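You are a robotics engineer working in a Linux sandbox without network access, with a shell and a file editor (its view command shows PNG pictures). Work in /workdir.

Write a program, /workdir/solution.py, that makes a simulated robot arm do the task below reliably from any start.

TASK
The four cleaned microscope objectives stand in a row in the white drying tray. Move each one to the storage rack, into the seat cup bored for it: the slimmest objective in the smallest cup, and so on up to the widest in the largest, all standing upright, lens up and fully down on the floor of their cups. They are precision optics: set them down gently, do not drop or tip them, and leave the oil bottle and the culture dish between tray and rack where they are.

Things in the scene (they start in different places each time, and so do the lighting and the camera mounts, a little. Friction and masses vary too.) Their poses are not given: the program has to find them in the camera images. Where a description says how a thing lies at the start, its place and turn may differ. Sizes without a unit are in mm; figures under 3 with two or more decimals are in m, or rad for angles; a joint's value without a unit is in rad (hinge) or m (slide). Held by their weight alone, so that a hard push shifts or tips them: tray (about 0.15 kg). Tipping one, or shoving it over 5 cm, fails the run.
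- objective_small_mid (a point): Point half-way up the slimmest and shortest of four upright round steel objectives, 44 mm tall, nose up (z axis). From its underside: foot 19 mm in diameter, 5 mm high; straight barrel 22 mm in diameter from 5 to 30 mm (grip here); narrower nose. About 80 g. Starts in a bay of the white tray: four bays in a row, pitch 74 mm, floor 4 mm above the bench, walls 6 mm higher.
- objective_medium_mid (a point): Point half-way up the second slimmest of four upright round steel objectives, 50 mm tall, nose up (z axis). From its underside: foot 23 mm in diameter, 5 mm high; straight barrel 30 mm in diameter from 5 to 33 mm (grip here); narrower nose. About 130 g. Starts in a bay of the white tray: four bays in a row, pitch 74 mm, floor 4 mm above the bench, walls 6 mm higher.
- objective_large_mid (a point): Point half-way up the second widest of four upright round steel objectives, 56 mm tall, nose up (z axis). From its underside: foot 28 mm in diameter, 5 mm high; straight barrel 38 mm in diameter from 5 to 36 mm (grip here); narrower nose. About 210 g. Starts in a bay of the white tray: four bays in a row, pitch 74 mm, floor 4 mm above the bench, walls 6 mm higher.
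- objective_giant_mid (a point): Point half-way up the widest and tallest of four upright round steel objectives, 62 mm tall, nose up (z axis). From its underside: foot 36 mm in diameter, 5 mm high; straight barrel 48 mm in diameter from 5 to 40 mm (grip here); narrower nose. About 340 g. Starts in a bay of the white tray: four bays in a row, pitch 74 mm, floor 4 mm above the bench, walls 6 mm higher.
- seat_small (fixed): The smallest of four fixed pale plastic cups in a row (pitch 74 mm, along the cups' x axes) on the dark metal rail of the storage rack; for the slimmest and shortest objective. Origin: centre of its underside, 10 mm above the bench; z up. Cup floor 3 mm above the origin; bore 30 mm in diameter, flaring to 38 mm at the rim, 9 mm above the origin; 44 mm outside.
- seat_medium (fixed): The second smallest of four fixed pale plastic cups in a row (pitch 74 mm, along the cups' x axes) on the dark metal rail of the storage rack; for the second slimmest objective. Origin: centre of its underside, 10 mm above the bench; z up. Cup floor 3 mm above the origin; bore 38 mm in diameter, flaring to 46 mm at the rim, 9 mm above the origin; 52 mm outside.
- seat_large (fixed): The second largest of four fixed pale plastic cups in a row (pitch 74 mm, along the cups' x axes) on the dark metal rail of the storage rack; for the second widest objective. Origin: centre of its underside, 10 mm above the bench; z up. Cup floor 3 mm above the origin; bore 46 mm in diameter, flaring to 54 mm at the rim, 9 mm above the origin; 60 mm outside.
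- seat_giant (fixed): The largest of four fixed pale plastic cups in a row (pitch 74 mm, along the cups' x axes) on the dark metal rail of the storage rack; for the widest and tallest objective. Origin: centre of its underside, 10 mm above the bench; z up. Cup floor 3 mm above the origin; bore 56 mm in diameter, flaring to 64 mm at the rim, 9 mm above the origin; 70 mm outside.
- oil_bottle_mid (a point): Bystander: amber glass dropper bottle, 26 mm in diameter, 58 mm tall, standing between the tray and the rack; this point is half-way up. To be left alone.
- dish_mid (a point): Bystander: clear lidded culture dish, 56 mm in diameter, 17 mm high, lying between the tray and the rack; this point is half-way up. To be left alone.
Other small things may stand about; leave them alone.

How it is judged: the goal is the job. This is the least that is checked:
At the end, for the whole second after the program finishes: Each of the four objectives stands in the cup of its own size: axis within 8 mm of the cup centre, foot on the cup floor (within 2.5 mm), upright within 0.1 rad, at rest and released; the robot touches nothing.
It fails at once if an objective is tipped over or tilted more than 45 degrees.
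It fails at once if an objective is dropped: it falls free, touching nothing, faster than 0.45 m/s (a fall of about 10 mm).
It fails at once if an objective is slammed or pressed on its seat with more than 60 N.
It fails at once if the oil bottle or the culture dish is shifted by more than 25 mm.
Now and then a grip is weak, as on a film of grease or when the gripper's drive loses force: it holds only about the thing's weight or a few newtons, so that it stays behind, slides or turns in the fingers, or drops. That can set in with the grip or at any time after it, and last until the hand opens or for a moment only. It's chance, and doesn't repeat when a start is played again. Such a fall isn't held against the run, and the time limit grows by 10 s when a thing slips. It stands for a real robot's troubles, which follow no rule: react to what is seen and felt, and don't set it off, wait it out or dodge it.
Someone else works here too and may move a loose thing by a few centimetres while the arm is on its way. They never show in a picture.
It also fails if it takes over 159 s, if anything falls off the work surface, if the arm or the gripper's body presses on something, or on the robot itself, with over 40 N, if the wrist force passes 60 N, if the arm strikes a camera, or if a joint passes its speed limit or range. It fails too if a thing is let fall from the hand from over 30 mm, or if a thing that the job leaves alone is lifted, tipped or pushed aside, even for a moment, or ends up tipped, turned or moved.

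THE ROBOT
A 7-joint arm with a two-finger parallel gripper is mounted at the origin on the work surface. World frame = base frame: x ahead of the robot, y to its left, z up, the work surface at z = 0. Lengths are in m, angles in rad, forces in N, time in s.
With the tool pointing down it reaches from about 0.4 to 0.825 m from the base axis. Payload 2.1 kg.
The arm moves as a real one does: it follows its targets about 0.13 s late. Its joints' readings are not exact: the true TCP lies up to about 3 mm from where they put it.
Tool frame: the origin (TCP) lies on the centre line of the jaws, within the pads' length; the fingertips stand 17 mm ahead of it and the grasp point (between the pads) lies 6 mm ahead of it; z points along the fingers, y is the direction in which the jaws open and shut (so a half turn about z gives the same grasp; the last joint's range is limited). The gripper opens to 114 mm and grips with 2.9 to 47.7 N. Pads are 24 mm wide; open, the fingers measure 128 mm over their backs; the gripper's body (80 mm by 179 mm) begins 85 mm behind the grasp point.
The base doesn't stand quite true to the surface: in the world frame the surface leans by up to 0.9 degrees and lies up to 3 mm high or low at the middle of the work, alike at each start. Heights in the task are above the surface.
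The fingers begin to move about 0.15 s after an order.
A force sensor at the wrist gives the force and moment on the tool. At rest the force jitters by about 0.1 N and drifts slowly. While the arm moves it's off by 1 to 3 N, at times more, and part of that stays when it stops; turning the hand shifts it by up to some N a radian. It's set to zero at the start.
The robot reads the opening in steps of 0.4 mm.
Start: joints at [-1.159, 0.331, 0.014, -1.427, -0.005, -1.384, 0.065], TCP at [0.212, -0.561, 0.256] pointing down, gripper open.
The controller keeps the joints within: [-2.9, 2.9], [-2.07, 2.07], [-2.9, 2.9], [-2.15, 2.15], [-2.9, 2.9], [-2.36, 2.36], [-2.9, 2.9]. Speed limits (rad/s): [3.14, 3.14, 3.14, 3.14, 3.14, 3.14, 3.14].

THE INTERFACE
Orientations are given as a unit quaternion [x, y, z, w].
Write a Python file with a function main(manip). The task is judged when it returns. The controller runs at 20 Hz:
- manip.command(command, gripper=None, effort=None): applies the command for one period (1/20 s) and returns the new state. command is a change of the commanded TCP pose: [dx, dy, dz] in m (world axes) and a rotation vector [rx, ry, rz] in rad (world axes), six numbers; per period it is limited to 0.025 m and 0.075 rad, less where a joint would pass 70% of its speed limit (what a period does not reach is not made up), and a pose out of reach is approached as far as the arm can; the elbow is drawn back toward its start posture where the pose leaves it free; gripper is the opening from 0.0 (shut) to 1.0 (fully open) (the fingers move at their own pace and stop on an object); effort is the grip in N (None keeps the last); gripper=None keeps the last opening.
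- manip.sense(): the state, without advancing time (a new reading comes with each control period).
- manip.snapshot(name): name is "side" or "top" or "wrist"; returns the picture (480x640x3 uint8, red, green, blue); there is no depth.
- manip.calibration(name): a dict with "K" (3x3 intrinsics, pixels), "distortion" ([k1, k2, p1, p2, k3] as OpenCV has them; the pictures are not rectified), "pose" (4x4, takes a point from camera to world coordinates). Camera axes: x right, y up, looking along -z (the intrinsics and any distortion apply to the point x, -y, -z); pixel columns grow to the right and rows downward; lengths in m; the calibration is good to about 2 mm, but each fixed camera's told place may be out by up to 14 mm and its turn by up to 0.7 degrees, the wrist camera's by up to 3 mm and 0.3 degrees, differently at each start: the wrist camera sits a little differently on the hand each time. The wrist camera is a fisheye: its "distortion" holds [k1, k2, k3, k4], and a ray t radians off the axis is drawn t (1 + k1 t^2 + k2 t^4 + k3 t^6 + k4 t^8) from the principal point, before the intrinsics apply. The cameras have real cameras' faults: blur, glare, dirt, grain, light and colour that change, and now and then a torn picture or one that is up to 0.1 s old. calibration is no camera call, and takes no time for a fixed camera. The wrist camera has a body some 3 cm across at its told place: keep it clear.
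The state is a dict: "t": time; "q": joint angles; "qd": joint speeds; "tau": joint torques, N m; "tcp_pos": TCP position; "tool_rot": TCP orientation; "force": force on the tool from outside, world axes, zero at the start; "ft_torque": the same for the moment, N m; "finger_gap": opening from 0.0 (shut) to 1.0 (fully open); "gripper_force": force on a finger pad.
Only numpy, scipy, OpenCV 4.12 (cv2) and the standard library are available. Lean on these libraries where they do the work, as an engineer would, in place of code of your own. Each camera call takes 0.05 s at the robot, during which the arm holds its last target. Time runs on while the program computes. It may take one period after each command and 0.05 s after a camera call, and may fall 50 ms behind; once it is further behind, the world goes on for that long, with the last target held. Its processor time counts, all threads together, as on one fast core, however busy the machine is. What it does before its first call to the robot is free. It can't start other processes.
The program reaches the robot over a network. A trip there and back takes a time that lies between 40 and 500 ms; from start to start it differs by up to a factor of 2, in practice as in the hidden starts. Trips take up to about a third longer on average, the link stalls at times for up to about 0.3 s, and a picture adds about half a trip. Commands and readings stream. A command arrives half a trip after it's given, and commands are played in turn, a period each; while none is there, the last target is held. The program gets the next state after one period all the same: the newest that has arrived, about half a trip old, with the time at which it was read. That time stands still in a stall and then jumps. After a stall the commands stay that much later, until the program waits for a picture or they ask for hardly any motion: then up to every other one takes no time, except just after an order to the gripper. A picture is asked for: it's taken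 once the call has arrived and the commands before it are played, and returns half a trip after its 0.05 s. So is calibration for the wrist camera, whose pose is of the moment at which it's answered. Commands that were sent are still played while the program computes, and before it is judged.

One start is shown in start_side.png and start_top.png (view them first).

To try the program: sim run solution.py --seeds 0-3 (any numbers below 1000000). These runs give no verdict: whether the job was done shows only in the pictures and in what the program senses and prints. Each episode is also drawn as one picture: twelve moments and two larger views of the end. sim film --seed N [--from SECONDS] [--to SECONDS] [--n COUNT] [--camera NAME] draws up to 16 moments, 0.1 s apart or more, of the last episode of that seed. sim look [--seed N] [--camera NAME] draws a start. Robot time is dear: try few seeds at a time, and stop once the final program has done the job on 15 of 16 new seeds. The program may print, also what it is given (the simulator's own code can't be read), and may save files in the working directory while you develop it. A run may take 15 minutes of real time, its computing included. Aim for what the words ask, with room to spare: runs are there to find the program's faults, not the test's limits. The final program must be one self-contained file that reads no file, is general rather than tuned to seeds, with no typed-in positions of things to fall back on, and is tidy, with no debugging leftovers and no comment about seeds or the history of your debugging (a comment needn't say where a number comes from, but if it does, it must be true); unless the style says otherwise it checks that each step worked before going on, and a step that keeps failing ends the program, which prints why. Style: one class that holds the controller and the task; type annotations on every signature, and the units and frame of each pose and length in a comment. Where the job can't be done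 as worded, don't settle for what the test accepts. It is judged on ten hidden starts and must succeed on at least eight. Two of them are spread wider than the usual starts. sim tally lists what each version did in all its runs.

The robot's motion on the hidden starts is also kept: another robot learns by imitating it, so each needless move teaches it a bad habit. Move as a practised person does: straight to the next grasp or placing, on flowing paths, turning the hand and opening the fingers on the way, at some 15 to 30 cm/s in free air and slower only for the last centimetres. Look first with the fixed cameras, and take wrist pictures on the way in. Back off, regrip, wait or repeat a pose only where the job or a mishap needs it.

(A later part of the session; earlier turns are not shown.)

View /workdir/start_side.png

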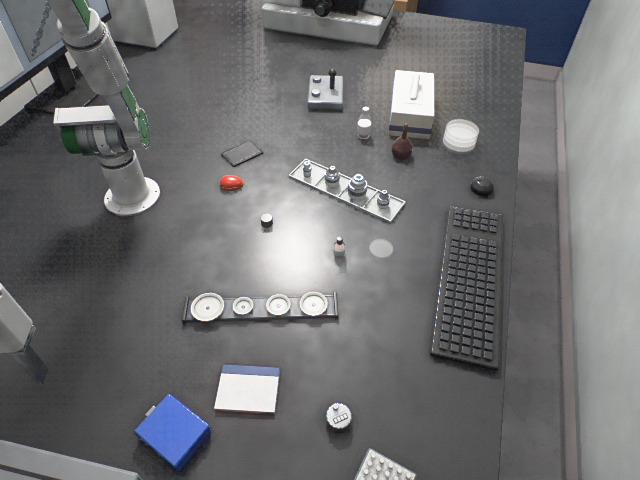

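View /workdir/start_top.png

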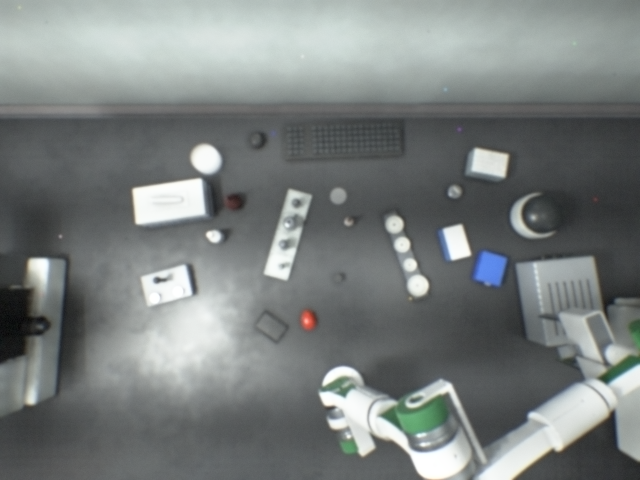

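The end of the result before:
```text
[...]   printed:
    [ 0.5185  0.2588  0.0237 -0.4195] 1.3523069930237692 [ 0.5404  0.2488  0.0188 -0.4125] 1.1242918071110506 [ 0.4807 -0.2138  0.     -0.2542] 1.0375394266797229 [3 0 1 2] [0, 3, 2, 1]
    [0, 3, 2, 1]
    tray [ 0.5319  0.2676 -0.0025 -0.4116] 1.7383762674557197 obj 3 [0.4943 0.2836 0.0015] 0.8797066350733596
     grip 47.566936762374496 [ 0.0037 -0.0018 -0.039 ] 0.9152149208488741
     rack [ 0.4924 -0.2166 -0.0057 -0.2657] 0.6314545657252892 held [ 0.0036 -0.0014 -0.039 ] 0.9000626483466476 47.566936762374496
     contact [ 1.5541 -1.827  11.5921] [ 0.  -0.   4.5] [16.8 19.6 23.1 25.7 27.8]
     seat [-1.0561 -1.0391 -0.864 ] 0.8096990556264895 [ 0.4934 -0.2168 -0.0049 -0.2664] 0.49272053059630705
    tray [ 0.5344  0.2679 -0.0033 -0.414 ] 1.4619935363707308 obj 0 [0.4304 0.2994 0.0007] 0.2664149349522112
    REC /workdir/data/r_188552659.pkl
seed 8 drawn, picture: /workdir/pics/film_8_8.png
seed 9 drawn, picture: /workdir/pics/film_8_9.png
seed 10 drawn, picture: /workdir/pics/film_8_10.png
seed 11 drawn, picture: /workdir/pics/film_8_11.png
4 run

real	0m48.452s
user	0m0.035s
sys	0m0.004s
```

```bash
cd /workdir; python3 dev/show.py 188539844 188552659:0,1,2,4,5,6; python3 -c "
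import pickle,numpy as np
np.set_printoptions(precision=1,suppress=True)
d=pickle.load(open('data/r_188578701.pkl','rb'))
for c,g,s in d['log'][70:235]: print('%.2f'%s['t'],c[:3]*1e3,g,s['tcp_pos']*1e3,s['force'],'%.1f %.1f'%(s['finger_gap']*114,s['gripper_force']))
print([(s['t'],s['force']) for c,g,s in d['log'] if np.linalg.norm(s['force'])>10])
"
```

View /workdir/pics/a.png

```text
4.19 [ 0.  0. -5.] None [412.5 159.2 167. ] [ 1.7  0.2 -0.1] 46.0 0.0
4.24 [ 0.  0. -4.] None [412.5 166.1 161.3] [ 1.3  0.6 -0.5] 46.0 0.0
4.29 [ 0.  0. -3.] None [413.  171.7 155.1] [ 2.7  0.6 -0.9] 46.0 0.0
4.35 [ 0.  0. -2.] None [413.8 176.2 147.4] [ 1.6  1.8 -0.4] 46.0 0.0
4.38 [ 0.   0.  -1.3] None [413.9 178.  142.8] [ 1.6  3.3 -0.4] 46.0 0.0
4.44 [ 0.   0.  -0.6] None [414.3 180.2 135. ] [2.5 0.4 0.2] 46.0 0.0
4.49 [ 0.   0.  -0.2] None [414.5 181.1 128.7] [2.  0.2 0.2] 46.0 0.0
4.54 [0. 0. 0.] None [414.5 181.1 122.8] [ 2.3  1.8 -0.4] 46.0 0.0
4.59 [0. 0. 0.] None [414.5 180.6 117.7] [2.1 1.5 1.2] 46.0 0.0
5.08 [ 0.   0.4 -0.2] None [412.9 177.8 103.8] [ 1.9  1.1 -0.1] 46.0 0.0
5.12 [ 0.1  1.1 -0.6] None [412.9 178.  103.7] [2.1 1.  0. ] 46.0 0.0
5.17 [ 0.2  2.1 -1.1] None [412.9 178.2 103.7] [2.2 0.7 0.1] 46.0 0.0
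5.23 [ 0.3  2.9 -1.9] None [413.2 178.8 103.6] [ 2.3  0.8 -0. ] 46.0 0.0
5.28 [ 0.3  3.2 -2.7] None [413.6 179.7 103.4] [ 2.   1.6 -0.5] 46.0 0.0
5.33 [ 0.3  3.2 -3.6] None [414.  181.6 102.6] [ 1.6  0.9 -0.1] 46.0 0.0
5.38 [ 0.3  2.9 -4.3] None [414.4 184.3 101.2] [ 1.4  0.1 -1. ] 46.0 0.0
5.43 [ 0.2  2.1 -4.9] None [414.9 187.9  98.6] [ 2.2 -0.1  0. ] 46.0 0.0
5.47 [ 0.1  1.1 -5.2] None [415.3 190.5  96.1] [ 2.4  0.6 -0.6] 46.0 0.0
5.53 [ 0.   0.4 -5.5] None [415.6 193.5  92.3] [ 2.3  0.2 -0.9] 46.0 0.0
5.58 [ 0.   0.  -5.6] None [416.4 196.8  87.5] [ 1.6  0.1 -0. ] 46.0 0.0
5.62 [ 0.   0.  -5.6] None [417.4 199.   84. ] [2.5 1.1 0.7] 46.0 0.0
5.68 [ 0.   0.  -5.6] None [418.8 201.8  78.6] [ 1.8  0.8 -0.6] 46.0 0.0
5.73 [ 0.   0.  -5.3] None [419.1 203.3  73.5] [ 1.5  1.3 -0.4] 46.0 0.0
5.78 [ 0.   0.  -4.6] None [418.1 203.7  68.7] [2.8 1.2 0.2] 46.0 0.0
5.83 [ 0.   0.  -3.8] None [417.1 203.6  62. ] [ 2.6  2.4 -0. ] 46.0 0.0
5.88 [ 0.   0.  -2.8] None [417.  202.3  56.5] [ 1.7  1.5 -0.6] 46.0 0.0
5.92 [ 0.   0.  -1.8] None [416.9 201.2  52.3] [ 2.6  1.  -0.3] 46.0 0.0
5.98 [ 0.  0. -1.] None [416.8 199.7  47.2] [ 3.   0.1 -1.1] 46.0 0.0
6.03 [ 0.   0.  -0.3] None [416.9 198.4  44.3] [ 2.7  0.  -0.8] 46.0 0.0
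6.08 [0. 0. 0.] None [417.1 197.   41.4] [ 1.8  0.4 -0.4] 46.0 0.0
6.12 [0. 0. 0.] 0.0 [417.2 196.1  40.2] [ 2.3  0.6 -0.1] 46.0 0.0
6.17 [0. 0. 0.] None [417.2 195.5  39.2] [ 2.9  0.7 -0.1] 46.0 0.0
6.22 [0. 0. 0.] None [416.4 196.2  38.4] [2.1 1.  0.1] 46.0 0.0
6.28 [0. 0. 0.] None [415.8 197.2  37.9] [ 2.   0.9 -0.4] 46.0 0.0
6.33 [0. 0. 0.] None [415.  198.1  37.6] [2.9 2.  0. ] 44.5 0.0
6.38 [0. 0. 0.] None [414.2 199.2  37.3] [ 2.5  1.3 -0.2] 39.6 0.0
6.43 [0. 0. 0.] None [413.7 200.1  37.1] [2.2 0.8 0. ] 33.5 0.0
6.47 [0. 0. 0.] None [413.4 200.5  37.2] [2.4 0.8 0.2] 28.2 0.0
6.53 [0. 0. 0.] None [413.8 200.4  37.3] [ 2.3  0.9 -1.2] 21.3 16.2
6.73 [-0.  -0.   0.2] None [415.6 198.7  37.7] [ 2.4  0.9 -0.9] 21.3 20.0
6.78 [0.  0.  0.7] None [415.9 198.4  37.8] [ 2.4  1.1 -0.6] 21.3 20.0
6.83 [0.  0.  1.4] None [416.3 198.   37.9] [ 2.4  0.9 -1. ] 21.3 20.0
6.88 [0.  0.  2.2] None [416.4 198.   38.1] [ 2.3  0.4 -0.9] 21.3 20.0
6.93 [0.  0.  3.2] None [416.3 198.2  38.6] [ 2.6  1.4 -0.9] 21.3 20.0
6.97 [0.  0.  4.2] None [416.1 198.3  39.1] [ 2.4  1.  -0.9] 21.3 20.0
7.03 [0.  0.  5.4] None [415.7 198.2  40.5] [ 2.5  1.9 -1.4] 21.3 20.0
7.08 [0.  0.  6.5] None [415.5 198.2  42.6] [ 3.   1.3 -1.9] 21.3 20.0
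7.12 [0.  0.  7.6] None [415.5 198.3  46.1] [ 2.3  1.5 -1.4] 21.3 20.0
7.17 [0.  0.  8.5] None [415.6 198.4  50.6] [ 2.5  1.  -0.6] 21.7 6.4
7.22 [0.  0.  9.4] None [415.8 198.5  56.4] [ 1.5  1.6 -2.3] 21.3 20.0
7.28 [-0.  -0.3  9.8] None [415.9 198.6  64.5] [ 3.2  0.7 -3.2] 20.9 20.0
7.33 [-0.1 -0.8  9.8] None [416.  198.7  71.1] [ 4.1  0.6 -3.5] 20.9 20.0
7.38 [-0.1 -1.6  9.4] None [416.1 198.8  81.2] [ 1.4  1.5 -3.4] 20.9 20.0
7.43 [-0.2 -2.6  8.5] None [416.2 198.7  90.5] [ 0.8  1.2 -2. ] 20.9 20.0
7.47 [-0.3 -3.7  7.6] None [416.3 198.4  98.5] [1.6 2.4 1.3] 20.9 20.0
7.53 [-0.4 -5.   6.5] None [416.4 197.5 109.5] [2.5 1.3 1.3] 20.9 20.0
7.57 [-0.3 -6.3  5.4] None [416.4 196.8 115.5] [2.4 1.5 0.1] 20.9 20.0
7.62 [-0.2 -7.6  4.2] None [416.6 195.1 125.3] [ 2.6  2.  -2.2] 20.9 20.0
7.68 [-0.  -8.8  3.2] None [417.  190.6 133.8] [ 2.   0.6 -0.2] 20.9 20.0
7.72 [ 0.2 -9.9  2.2] None [416.3 186.4 139. ] [ 1.7  2.4 -1.1] 20.9 20.0
7.78 [  0.5 -10.8   1.4] None [415.6 178.4 144.9] [3.  3.2 0.6] 20.9 20.0
7.83 [  0.8 -11.6   0.7] None [415.4 171.5 148.2] [1.8 2.8 0.7] 20.9 20.0
7.88 [  1.1 -12.1   0.2] None [415.5 162.  151.8] [ 2.3  2.  -0.4] 20.9 20.0
7.92 [  1.3 -12.4   0. ] None [416.1 151.7 154.8] [ 2.4 -0.3 -1. ] 20.9 20.0
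7.98 [  1.6 -12.5   0. ] None [417.5 138.6 156.7] [3.  1.9 0.7] 20.9 20.0
8.03 [  1.7 -12.6   0. ] None [418.5 128.6 157.2] [ 2.3  2.7 -0.8] 20.9 20.0
8.07 [  1.7 -12.7   0. ] None [419.5 116.2 157.4] [ 2.1  1.7 -1.6] 20.9 20.0
8.12 [  1.6 -12.8   0. ] None [420.4 103.5 157.5] [ 0.4  1.6 -0.5] 20.9 20.0
8.18 [  1.4 -13.    0. ] None [421.6  90.8 157.5] [-0.4 -0.4  0.1] 20.9 20.0
8.22 [  1.  -13.1   0. ] None [423.4  78.2 157.6] [ 0.3 -0.8 -0.2] 20.9 20.0
8.28 [  0.6 -13.3   0. ] None [424.9  65.4 157.7] [ 2.6  1.7 -0.3] 20.9 20.0
8.33 [  0.2 -13.4   0. ] None [426.5  50.3 157.6] [3.6 0.9 0.5] 20.9 20.0
8.38 [ -0.2 -13.5   0. ] None [427.5  37.2 157.1] [ 1.4  0.9 -2. ] 20.9 20.0
8.43 [ -0.6 -13.5   0. ] None [428.   23.9 156.9] [ 2.3  2.2 -1.2] 20.9 20.0
8.47 [ -1.  -13.5   0. ] None [428.4  12.8 156.9] [ 3.5  1.8 -2.9] 20.9 20.0
8.53 [ -1.4 -13.4   0. ] None [428.6  -2.8 156.9] [ 0.9  1.9 -1.5] 20.9 20.0
8.58 [ -1.8 -13.4   0. ] None [428.2 -16.2 156.9] [ 1.9  1.3 -0.1] 20.9 20.0
8.62 [ -2.2 -13.2   0. ] None [427.7 -27.5 156.9] [1.2 1.6 1.5] 20.9 20.0
8.68 [ -2.6 -13.1   0. ] None [426.6 -41.1 156.9] [ 3.4  1.7 -1.6] 20.9 20.0
8.73 [ -3.  -12.9   0. ] None [424.8 -56.9 156.9] [ 2.1  2.6 -1.3] 20.9 20.0
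8.78 [ -3.3 -12.7   0. ] None [423.1 -68.2 156.9] [ 1.4  2.6 -0.7] 20.9 20.0
8.82 [ -3.6 -12.2  -0.2] None [420.6 -81.7 156.9] [ 1.8  0.8 -2.4] 20.9 20.0
8.88 [ -3.6 -11.5  -0.6] None [417.8 -95.3 156.9] [ 3.6  1.  -1.3] 20.9 20.0
8.93 [ -3.6 -10.6  -1.1] None [ 414.2 -110.1  156.8] [ 3.4  0.4 -3.9] 20.9 20.0
8.97 [-3.4 -9.5 -1.9] None [ 411.3 -120.4  156.7] [ 3.4 -0.1 -1.8] 20.9 20.0
9.02 [-3.1 -8.3 -2.7] None [ 408.1 -130.4  156.4] [ 2.9  0.2 -0.2] 20.9 20.0
9.07 [-2.8 -7.  -3.6] None [ 403.8 -143.5  155.5] [ 1.5 -0.5  0.3] 20.9 20.0
9.12 [-2.3 -5.7 -4.5] None [ 400.3 -153.8  154.2] [ 3.1 -2.7  0.4] 20.9 20.0
9.18 [-1.9 -4.5 -5.3] None [ 397.  -163.   152.3] [ 0.5 -1.  -0.9] 20.9 20.0
9.23 [-1.4 -3.3 -5.8] None [ 393.9 -172.2  149.5] [ 0.9  0.1 -1.9] 20.9 20.0
9.28 [-1.  -2.3 -6.1] None [ 392.3 -177.6  146.8] [ 1.   1.5 -0.2] 20.9 20.0
9.33 [-0.6 -1.4 -6.1] None [ 390.8 -183.9  141.2] [ 1.6  0.6 -0.7] 20.9 20.0
9.37 [-0.3 -0.7 -5.8] None [ 390.1 -186.8  137.5] [2.3 0.4 0.5] 20.9 20.0
9.43 [-0.1 -0.2 -5.3] None [ 388.6 -190.9  129.4] [ 1.5 -0.1 -2.1] 20.9 20.0
9.48 [ 0.   0.  -4.5] None [ 387.1 -192.4  123.1] [ 0.4  1.  -1.6] 20.9 20.0
9.53 [ 0.   0.  -3.6] None [ 386.1 -193.3  117. ] [ 0.5  1.1 -1.1] 20.9 20.0
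9.55 [ 0.   0.  -2.7] None [ 386.  -193.5  115. ] [-0.1  0.7 -0.8] 20.9 20.0
9.62 [ 0.   0.  -1.9] None [ 385.1 -194.2  107.1] [ 1.8 -0.2 -0.6] 20.9 20.0
9.68 [ 0.   0.  -1.1] None [ 384.7 -194.4  103.1] [ 1.  -0.9 -1. ] 20.9 20.0
9.72 [ 0.   0.  -0.6] None [ 384.4 -194.6  100.3] [ 1.   0.1 -0. ] 20.9 20.0
9.78 [ 0.   0.  -0.2] None [ 384.4 -194.8   97.9] [ 1.8  0.  -0.3] 20.9 20.0
9.83 [0. 0. 0.] None [ 384.4 -194.8   95.7] [ 2.2  0.2 -0.9] 20.9 20.0
9.88 [0. 0. 0.] None [ 384.4 -194.6   94.5] [ 1.7  0.2 -0.6] 20.9 20.0
10.11 [-0.   0.2 -0.4] None [ 384.7 -194.3   92.8] [ 1.2  0.3 -0.8] 20.9 20.0
10.16 [-0.1  0.5 -1. ] None [ 384.6 -194.3   92.8] [ 1.2  0.2 -0.9] 20.9 20.0
10.22 [-0.2  0.8 -1.8] None [ 384.7 -194.3   92.7] [ 1.4  0.1 -0.7] 20.9 20.0
10.27 [-0.3  1.2 -2.6] None [ 384.7 -194.2   92.3] [ 1.7  0.5 -0.5] 20.9 20.0
10.32 [-0.4  1.3 -3.3] None [ 384.6 -194.    91.4] [ 2.2  0.3 -0.9] 20.9 20.0
10.37 [-0.3  1.2 -3.6] None [ 384.3 -193.5   89.9] [ 2.2  0.1 -0.9] 20.9 20.0
10.42 [-0.2  0.8 -3.5] None [ 383.9 -192.8   87.8] [ 1.7  1.3 -0.9] 20.9 20.0
10.46 [-0.1  0.5 -3.4] None [ 383.5 -192.1   85.6] [ 1.4  0.4 -1.1] 20.9 20.0
10.52 [-0.   0.2 -3.3] None [ 383.1 -190.7   81.9] [ 1.4  0.5 -0.9] 20.9 20.0
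10.57 [ 0.   0.  -3.3] None [ 382.8 -189.7   78.6] [ 0.8  0.8 -0.7] 20.9 20.0
10.61 [ 0.   0.  -3.3] None [ 382.7 -189.1   75.8] [ 2.   1.3 -0.1] 20.9 20.0
10.66 [ 0.  0. -3.] None [ 382.7 -188.4   72.4] [ 1.3  1.1 -0.1] 20.9 20.0
10.72 [ 0.   0.  -2.4] None [ 382.8 -187.8   68.5] [ 1.8 -0.2 -0.8] 20.9 20.0
10.77 [ 0.   0.  -1.6] None [ 383.  -187.3   65.3] [ 1.7 -0.2 -1.7] 20.9 20.0
10.81 [ 0.   0.  -0.9] None [ 383.  -187.1   62.8] [ 1.3  0.  -1. ] 20.9 20.0
10.86 [ 0.   0.  -0.3] None [ 383.  -187.    60.1] [ 1.   0.3 -1.2] 20.9 20.0
10.91 [ 0.   0.  -0.5] None [ 383. -187.   58.] [ 1.  -0.2 -1.4] 20.9 20.0
10.97 [ 0.   0.  -0.5] None [ 382.9 -187.1   56.3] [ 0.8  0.3 -1. ] 20.9 20.0
11.01 [ 0.   0.  -0.5] None [ 382.9 -187.2   55.6] [ 1.7  0.6 -0.9] 20.9 20.0
11.02 [ 0.   0.  -0.5] None [ 382.9 -187.2   55.5] [ 1.8  0.7 -0.8] 20.9 20.0
11.02 [ 0.   0.  -0.5] None [ 382.9 -187.2   55.5] [ 1.8  0.7 -0.8] 20.9 20.0
11.02 [ 0.   0.  -0.5] None [ 382.9 -187.2   55.5] [ 1.8  0.7 -0.8] 20.9 20.0
11.02 [ 0.   0.  -0.5] None [ 382.9 -187.2   55.5] [ 1.8  0.7 -0.8] 20.9 20.0
11.26 [ 0.   0.  -0.5] None [ 382.9 -187.6   53.7] [ 1.7  0.5 -1. ] 20.9 20.0
11.31 [ 0.   0.  -0.5] None [ 382.9 -187.6   53.6] [ 1.4  0.5 -0.8] 20.9 20.0
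11.37 [ 0.   0.  -0.5] None [ 382.9 -187.7   53.5] [ 1.7  0.2 -1. ] 20.9 20.0
11.41 [ 0.   0.  -0.5] None [ 382.9 -187.7   53.2] [ 1.9  0.4 -0. ] 20.9 20.0
11.47 [ 0.   0.  -0.5] None [ 382.7 -187.7   53.1] [1.6 0.8 3.5] 20.9 20.0
11.51 [0. 0. 1.] None [ 382.7 -187.7   53.1] [1.7 1.  6. ] 20.9 20.0
11.56 [0. 0. 0.] 0.3333333333333333 [ 382.7 -187.6   53.1] [1.9 0.8 8.8] 20.9 20.0
11.61 [0. 0. 0.] None [ 382.7 -187.6   53. ] [ 1.8  0.6 11.5] 20.9 20.0
11.67 [0. 0. 0.] None [ 382.8 -187.6   52.9] [ 1.1  1.3 15. ] 20.9 20.0
11.71 [0. 0. 0.] None [ 382.8 -187.6   52.9] [ 0.3  1.5 17.4] 20.9 20.0
11.77 [0. 0. 0.] None [ 382.8 -187.6   52.9] [-0.3  2.1 20.3] 20.9 20.0
11.82 [0. 0. 0.] None [ 382.8 -187.6   52.9] [-0.3  1.8 20.3] 20.9 20.0
11.86 [0. 0. 0.] None [ 382.9 -187.6   52.9] [-0.2  1.9 20.4] 20.9 20.0
11.91 [0. 0. 0.] None [ 382.8 -187.6   52.8] [-0.2  1.9 20.4] 20.9 20.0
11.97 [0. 0. 0.] None [ 384.1 -187.    51.5] [ 3.4  2.1 -0.5] 23.2 0.2
12.01 [0. 0. 0.] None [ 384.  -187.3   50.6] [ 1.7  0.3 -0.2] 27.4 0.0
12.40 [-0.   0.   0.2] 0.543859649122807 [ 382.9 -187.7   49.8] [ 1.9  0.  -0.1] 38.1 0.0
12.45 [0.  0.  0.7] None [ 382.8 -187.8   49.8] [ 1.6 -0.1  0.2] 38.1 0.0
12.51 [0.  0.  1.4] None [ 382.7 -187.7   49.8] [ 1.7  0.2 -0.1] 38.1 0.0
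12.56 [0.  0.  2.3] None [ 382.5 -187.6   49.8] [ 1.7  0.3 -0.2] 38.1 0.0
12.60 [0.  0.  3.3] None [ 382.1 -187.4   49.8] [ 1.6 -0.1 -0.4] 39.6 0.0
12.66 [0.  0.  4.4] None [ 381.  -187.2   50.2] [ 1.2  0.2 -0.1] 45.3 0.0
12.71 [0.  0.  5.6] None [ 380.  -186.8   51.5] [ 1.3 -0.  -0.9] 51.8 0.0
12.76 [0.  0.  6.7] None [ 379.5 -186.3   54.3] [ 1.9  0.8 -0.5] 57.8 0.0
12.81 [0.  0.  7.8] None [ 379.6 -186.4   58.2] [1.9 0.4 0.1] 60.5 0.0
12.86 [0.1 0.3 8.6] None [ 380.3 -186.7   63.3] [ 2.8 -0.9 -0.3] 61.6 0.0
12.91 [0.4 0.8 9. ] None [ 381.4 -187.2   69.7] [ 2.7  0.4 -2.3] 61.6 0.0
12.95 [0.7 1.6 9. ] None [ 381.8 -187.4   75.8] [ 2.   0.  -0.5] 62.0 0.0
13.01 [1.1 2.6 8.6] None [ 382.1 -187.2   85. ] [ 2.  -1.7 -1.5] 62.0 0.0
13.05 [1.6 3.8 7.8] None [ 382.4 -186.8   92.1] [ 2.  -1.7 -1.3] 62.0 0.0
13.10 [2.  5.1 6.7] None [ 383.  -185.7  100.9] [ 1.7  0.5 -1. ] 62.0 0.0
13.16 [2.5 6.5 5.6] None [ 384.  -183.7  111. ] [ 3.5  0.4 -0.1] 62.0 0.0
13.20 [2.9 7.9 4.4] None [ 384.8 -181.8  117.9] [ 0.5 -0.5 -1.3] 62.0 0.0
13.25 [3.3 9.3 3.3] None [ 386.3 -178.2  125.3] [ 1.8  0.3 -0.4] 62.0 0.0
13.30 [ 3.5 10.6  2.3] None [ 388.4 -173.   131.8] [2.4 1.9 1. ] 62.0 0.0
13.36 [ 3.6 11.8  1.4] None [ 391.5 -165.   138. ] [ 0.9  0.5 -1.1] 62.0 0.0
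13.41 [ 3.6 12.7  0.7] None [ 394.7 -156.4  142.1] [ 0.9 -1.1  0.6] 62.0 0.0
13.45 [ 3.5 13.4  0.2] None [ 397.6 -148.2  144.7] [ 0.8 -0.6  0.9] 62.0 0.0
13.51 [ 3.2 13.8  0. ] None [ 402.  -135.1  147.3] [ 3.5 -2.2  0. ] 62.0 0.0
[(11.6083, array([ 1.8,  0.6, 11.5])), (11.6667, array([ 1.1,  1.3, 15. ])), (11.7083, array([ 0.3,  1.5, 17.4])), (11.7667, array([-0.3,  2.1, 20.3])), (11.8167, array([-0.3,  1.8, 20.3])), (11.8583, array([-0.2,  1.9, 20.4])), (11.9083, array([-0.2,  1.9, 20.4])), (22.7583, array([-0.2,  1.4, 11.2])), (34.2917, array([ 0.1,  1. , 10.1]))]
```

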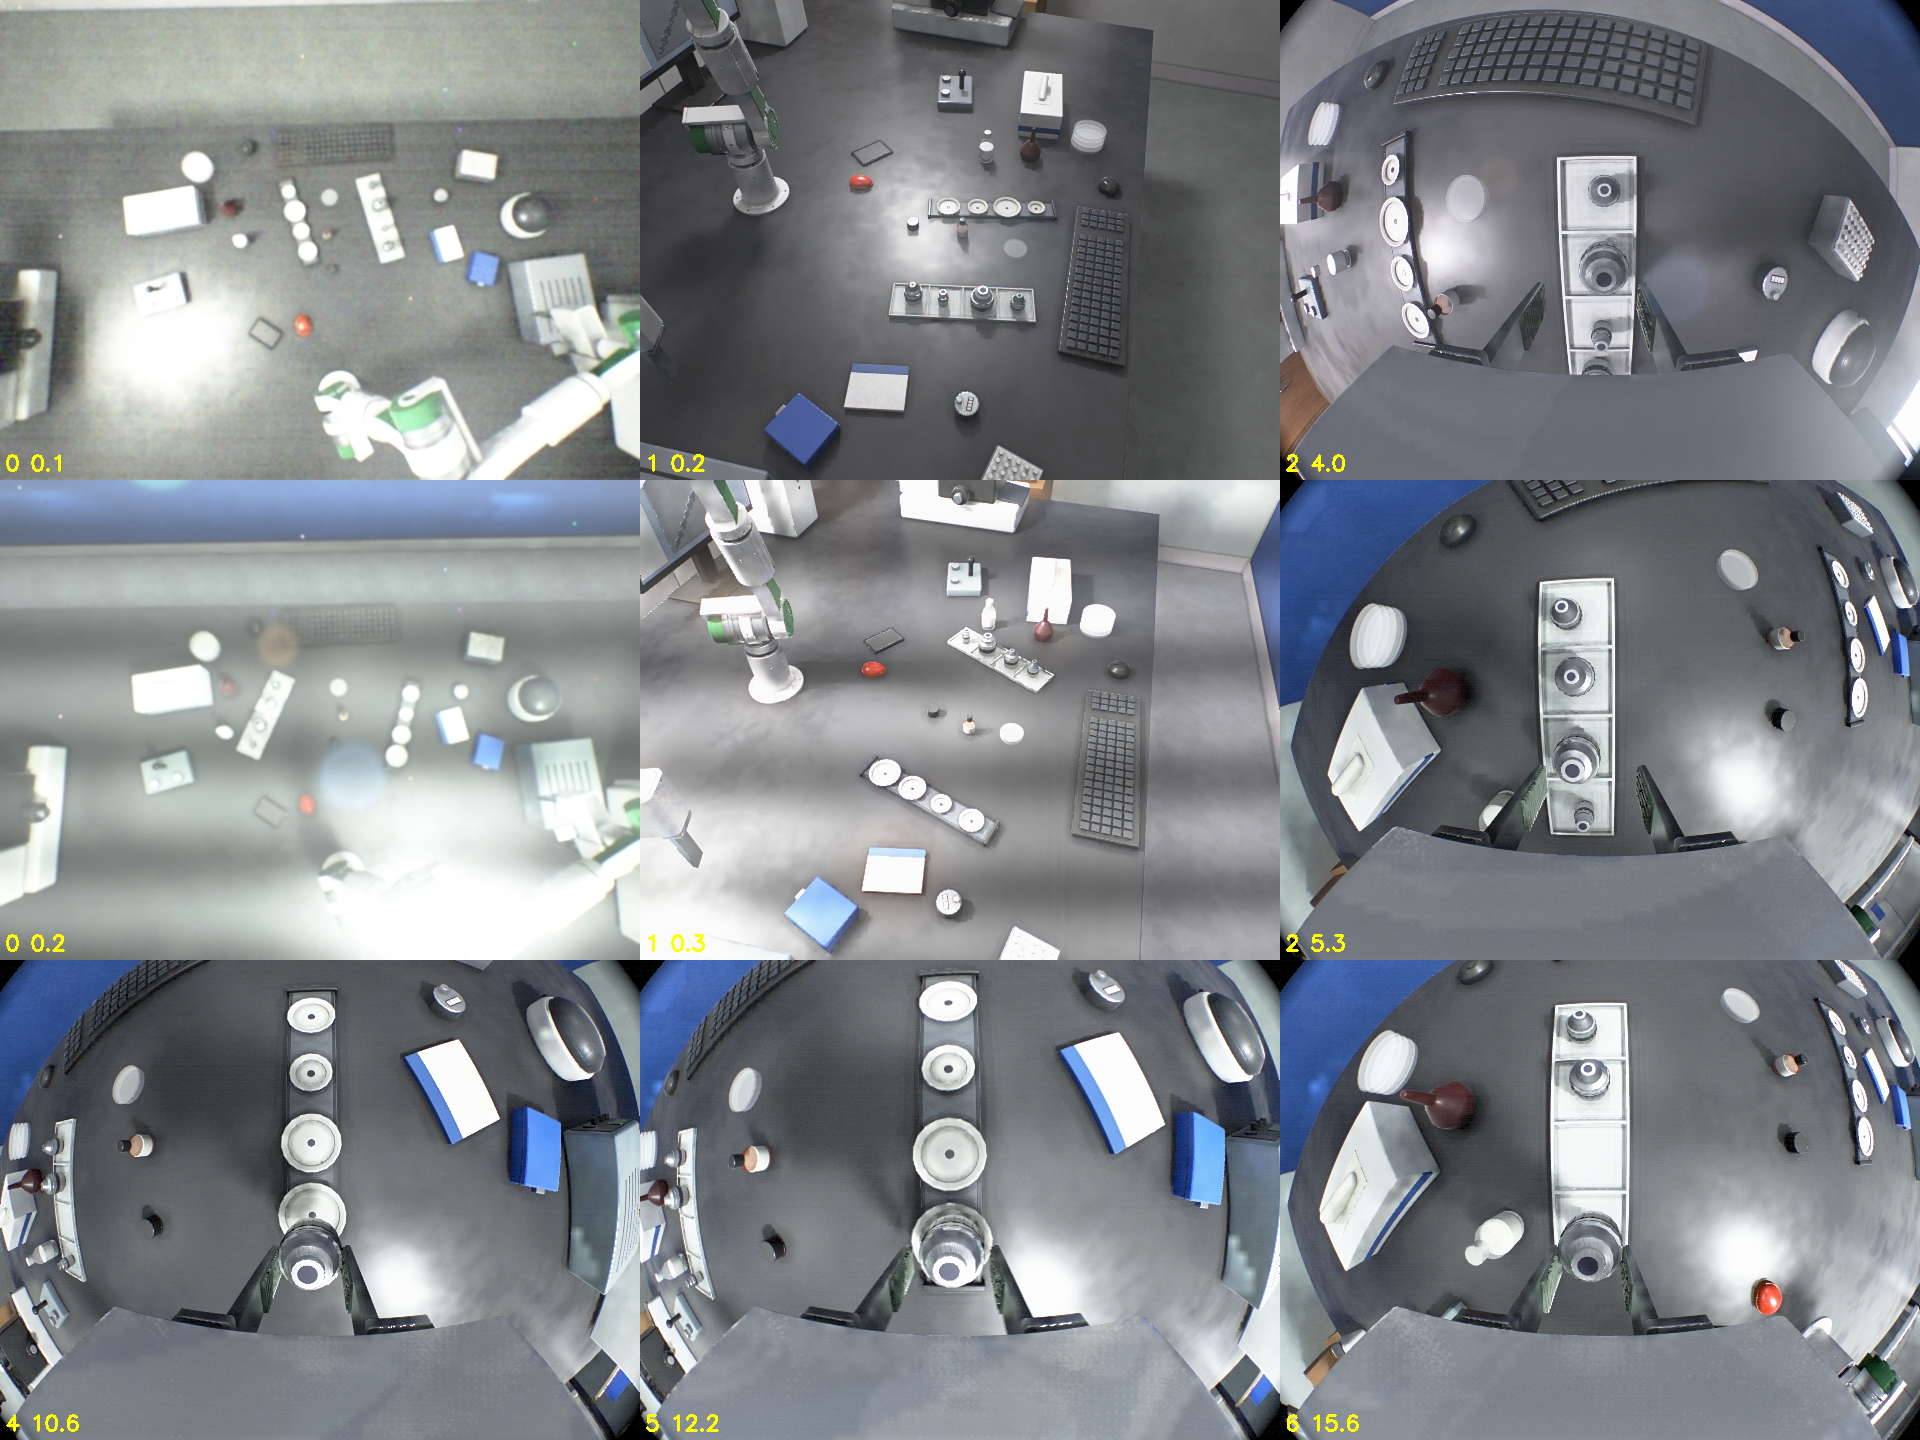

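```bash
cd /workdir; cat > dev/t.py <<'E'
from vis import *
import pickle,glob
np.set_printoptions(precision=1,suppress=True,linewidth=250)
obs=[[] for _ in range(4)]
for f in ('188578701','188577123'):
    for n in pickle.load(open(f'data/r_{f}.pkl','rb'))['notes']:
        if n['tag']=='end':continue
        v=make_view(n['im'],n['cal']);k=n['k'];h=n['pose']
        g={'tray':lambda:np.r_[h[:2],.002],'grip':lambda:n['p'],'cup':lambda:h[:3]+turn(h[3])@n['off'],'seat':lambda:slot(n['rack'],n['j'],CUP_FLOOR)}[n['tag']]()
        p,s=find_objective(v,k,g,.025);p,s=find_objective(v,k,p,.002,.0002)
        if s>.55: obs[k].append((v,p))
ims=[]
for k in range(4):
    M=np.zeros((66,54))
    for v,p in obs[k]:
        eye=v['pose'][:3,3]-p
        for ri in range(4,54):
            r=ring(ri/2e3,(0,0,0),1,48); r=r[r[:,:2]@eye[:2]>.4*ri/2e3*np.hypot(*eye[:2])]
            M[:,ri]+=support(v,r,np.eye(3),p+np.arange(66)[:,None]*[0,0,.001])/len(obs[k])
    print(k,len(obs[k]),[(h,round(float(x),1)) for h,x in enumerate(M[:45,round(BARREL_RADIUS[k]*2e3)])])
    rr=np.arange(2.5,12,.25)
    print('  top',[(float(r),round(float(np.mean([support(v,ring(r/1e3,(0,0,HEIGHT[k]),1,48),np.eye(3),p)[0] for v,p in obs[k]])),1)) for r in rr])
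E
python3 dev/t.py
```

```text
0 8 [(0, -0.1), (1, -0.1), (2, -0.1), (3, -0.1), (4, -0.1), (5, -0.0), (6, 0.0), (7, 0.1), (8, 0.1), (9, 0.1), (10, 0.1), (11, 0.0), (12, -0.1), (13, -0.1), (14, -0.2), (15, -0.3), (16, -0.4), (17, -0.5), (18, -0.7), (19, -0.8), (20, -0.9), (21, -0.9), (22, -0.8), (23, -0.5), (24, -0.2), (25, 0.0), (26, 0.2), (27, 0.3), (28, 0.3), (29, 0.2), (30, 0.2), (31, 0.1), (32, 0.1), (33, 0.1), (34, 0.2), (35, 0.2), (36, 0.2), (37, 0.2), (38, 0.1), (39, 0.0), (40, -0.1), (41, -0.1), (42, -0.1), (43, -0.1), (44, -0.0)]
  top [(2.5, -0.0), (2.75, -0.1), (3.0, -0.2), (3.25, -0.4), (3.5, -0.6), (3.75, -0.9), (4.0, -1.2), (4.25, -1.4), (4.5, -1.5), (4.75, -1.4), (5.0, -1.2), (5.25, -0.9), (5.5, -0.5), (5.75, -0.2), (6.0, 0.1), (6.25, 0.3), (6.5, 0.5), (6.75, 0.7), (7.0, 0.7), (7.25, 0.7), (7.5, 0.6), (7.75, 0.5), (8.0, 0.3), (8.25, 0.2), (8.5, 0.1), (8.75, 0.0), (9.0, -0.0), (9.25, -0.0), (9.5, -0.0), (9.75, 0.0), (10.0, 0.0), (10.25, 0.0), (10.5, 0.1), (10.75, 0.1), (11.0, 0.0), (11.25, 0.0), (11.5, 0.0), (11.75, -0.0)]
1 8 [(0, -0.1), (1, -0.1), (2, -0.1), (3, -0.1), (4, -0.0), (5, -0.0), (6, -0.0), (7, -0.0), (8, -0.1), (9, -0.2), (10, -0.3), (11, -0.5), (12, -0.6), (13, -0.6), (14, -0.7), (15, -0.7), (16, -0.7), (17, -0.6), (18, -0.4), (19, -0.2), (20, 0.0), (21, 0.3), (22, 0.6), (23, 0.7), (24, 0.7), (25, 0.6), (26, 0.4), (27, 0.2), (28, 0.0), (29, -0.1), (30, -0.1), (31, -0.1), (32, -0.0), (33, -0.0), (34, -0.0), (35, -0.0), (36, 0.0), (37, 0.1), (38, 0.2), (39, 0.1), (40, 0.1), (41, 0.1), (42, -0.0), (43, -0.1), (44, -0.1)]
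  top [(2.5, -0.4), (2.75, -0.7), (3.0, -1.0), (3.25, -1.3), (3.5, -1.4), (3.75, -1.4), (4.0, -1.2), (4.25, -0.9), (4.5, -0.5), (4.75, -0.1), (5.0, 0.3), (5.25, 0.7), (5.5, 0.9), (5.75, 1.1), (6.0, 1.1), (6.25, 1.0), (6.5, 0.8), (6.75, 0.6), (7.0, 0.3), (7.25, 0.2), (7.5, 0.1), (7.75, -0.0), (8.0, -0.0), (8.25, -0.0), (8.5, -0.0), (8.75, 0.0), (9.0, 0.0), (9.25, 0.0), (9.5, 0.0), (9.75, 0.0), (10.0, 0.1), (10.25, 0.1), (10.5, 0.1), (10.75, 0.1), (11.0, 0.1), (11.25, 0.1), (11.5, 0.1), (11.75, 0.1)]
2 8 [(0, -0.1), (1, -0.0), (2, 0.0), (3, 0.0), (4, 0.1), (5, 0.1), (6, 0.1), (7, 0.1), (8, 0.1), (9, 0.0), (10, -0.0), (11, -0.1), (12, -0.1), (13, -0.2), (14, -0.3), (15, -0.4), (16, -0.5), (17, -0.6), (18, -0.7), (19, -0.8), (20, -0.8), (21, -0.8), (22, -0.7), (23, -0.7), (24, -0.6), (25, -0.4), (26, -0.3), (27, -0.1), (28, 0.2), (29, 0.4), (30, 0.4), (31, 0.4), (32, 0.2), (33, 0.1), (34, 0.1), (35, 0.1), (36, 0.0), (37, -0.0), (38, -0.0), (39, 0.0), (40, 0.1), (41, 0.2), (42, 0.3), (43, 0.3), (44, 0.3)]
  top [(2.5, -0.3), (2.75, -0.6), (3.0, -0.9), (3.25, -1.1), (3.5, -1.3), (3.75, -1.4), (4.0, -1.3), (4.25, -1.1), (4.5, -0.7), (4.75, -0.3), (5.0, 0.0), (5.25, 0.4), (5.5, 0.7), (5.75, 0.9), (6.0, 1.1), (6.25, 1.2), (6.5, 1.2), (6.75, 1.0), (7.0, 0.8), (7.25, 0.6), (7.5, 0.4), (7.75, 0.2), (8.0, 0.1), (8.25, 0.0), (8.5, -0.0), (8.75, -0.0), (9.0, -0.0), (9.25, -0.0), (9.5, -0.0), (9.75, -0.0), (10.0, 0.0), (10.25, 0.0), (10.5, 0.0), (10.75, 0.0), (11.0, 0.0), (11.25, 0.0), (11.5, 0.0), (11.75, 0.0)]
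3 8 [(0, -0.1), (1, -0.1), (2, -0.1), (3, -0.1), (4, -0.1), (5, -0.1), (6, -0.1), (7, -0.1), (8, -0.1), (9, -0.1), (10, -0.1), (11, -0.1), (12, -0.2), (13, -0.3), (14, -0.3), (15, -0.4), (16, -0.5), (17, -0.5), (18, -0.6), (19, -0.6), (20, -0.6), (21, -0.6), (22, -0.6), (23, -0.6), (24, -0.6), (25, -0.6), (26, -0.6), (27, -0.5), (28, -0.4), (29, -0.2), (30, 0.1), (31, 0.3), (32, 0.4), (33, 0.4), (34, 0.3), (35, 0.2), (36, 0.2), (37, 0.1), (38, 0.2), (39, 0.3), (40, 0.4), (41, 0.5), (42, 0.5), (43, 0.5), (44, 0.5)]
  top [(2.5, -0.0), (2.75, -0.0), (3.0, -0.0), (3.25, -0.0), (3.5, -0.0), (3.75, -0.0), (4.0, -0.0), (4.25, 0.0), (4.5, -0.0), (4.75, -0.0), (5.0, -0.1), (5.25, -0.2), (5.5, -0.4), (5.75, -0.7), (6.0, -1.0), (6.25, -1.3), (6.5, -1.6), (6.75, -1.6), (7.0, -1.5), (7.25, -1.2), (7.5, -0.8), (7.75, -0.5), (8.0, -0.3), (8.25, -0.1), (8.5, -0.0), (8.75, 0.0), (9.0, 0.1), (9.25, 0.2), (9.5, 0.4), (9.75, 0.7), (10.0, 0.9), (10.25, 1.0), (10.5, 1.1), (10.75, 1.0), (11.0, 0.8), (11.25, 0.6), (11.5, 0.4), (11.75, 0.2)]
```

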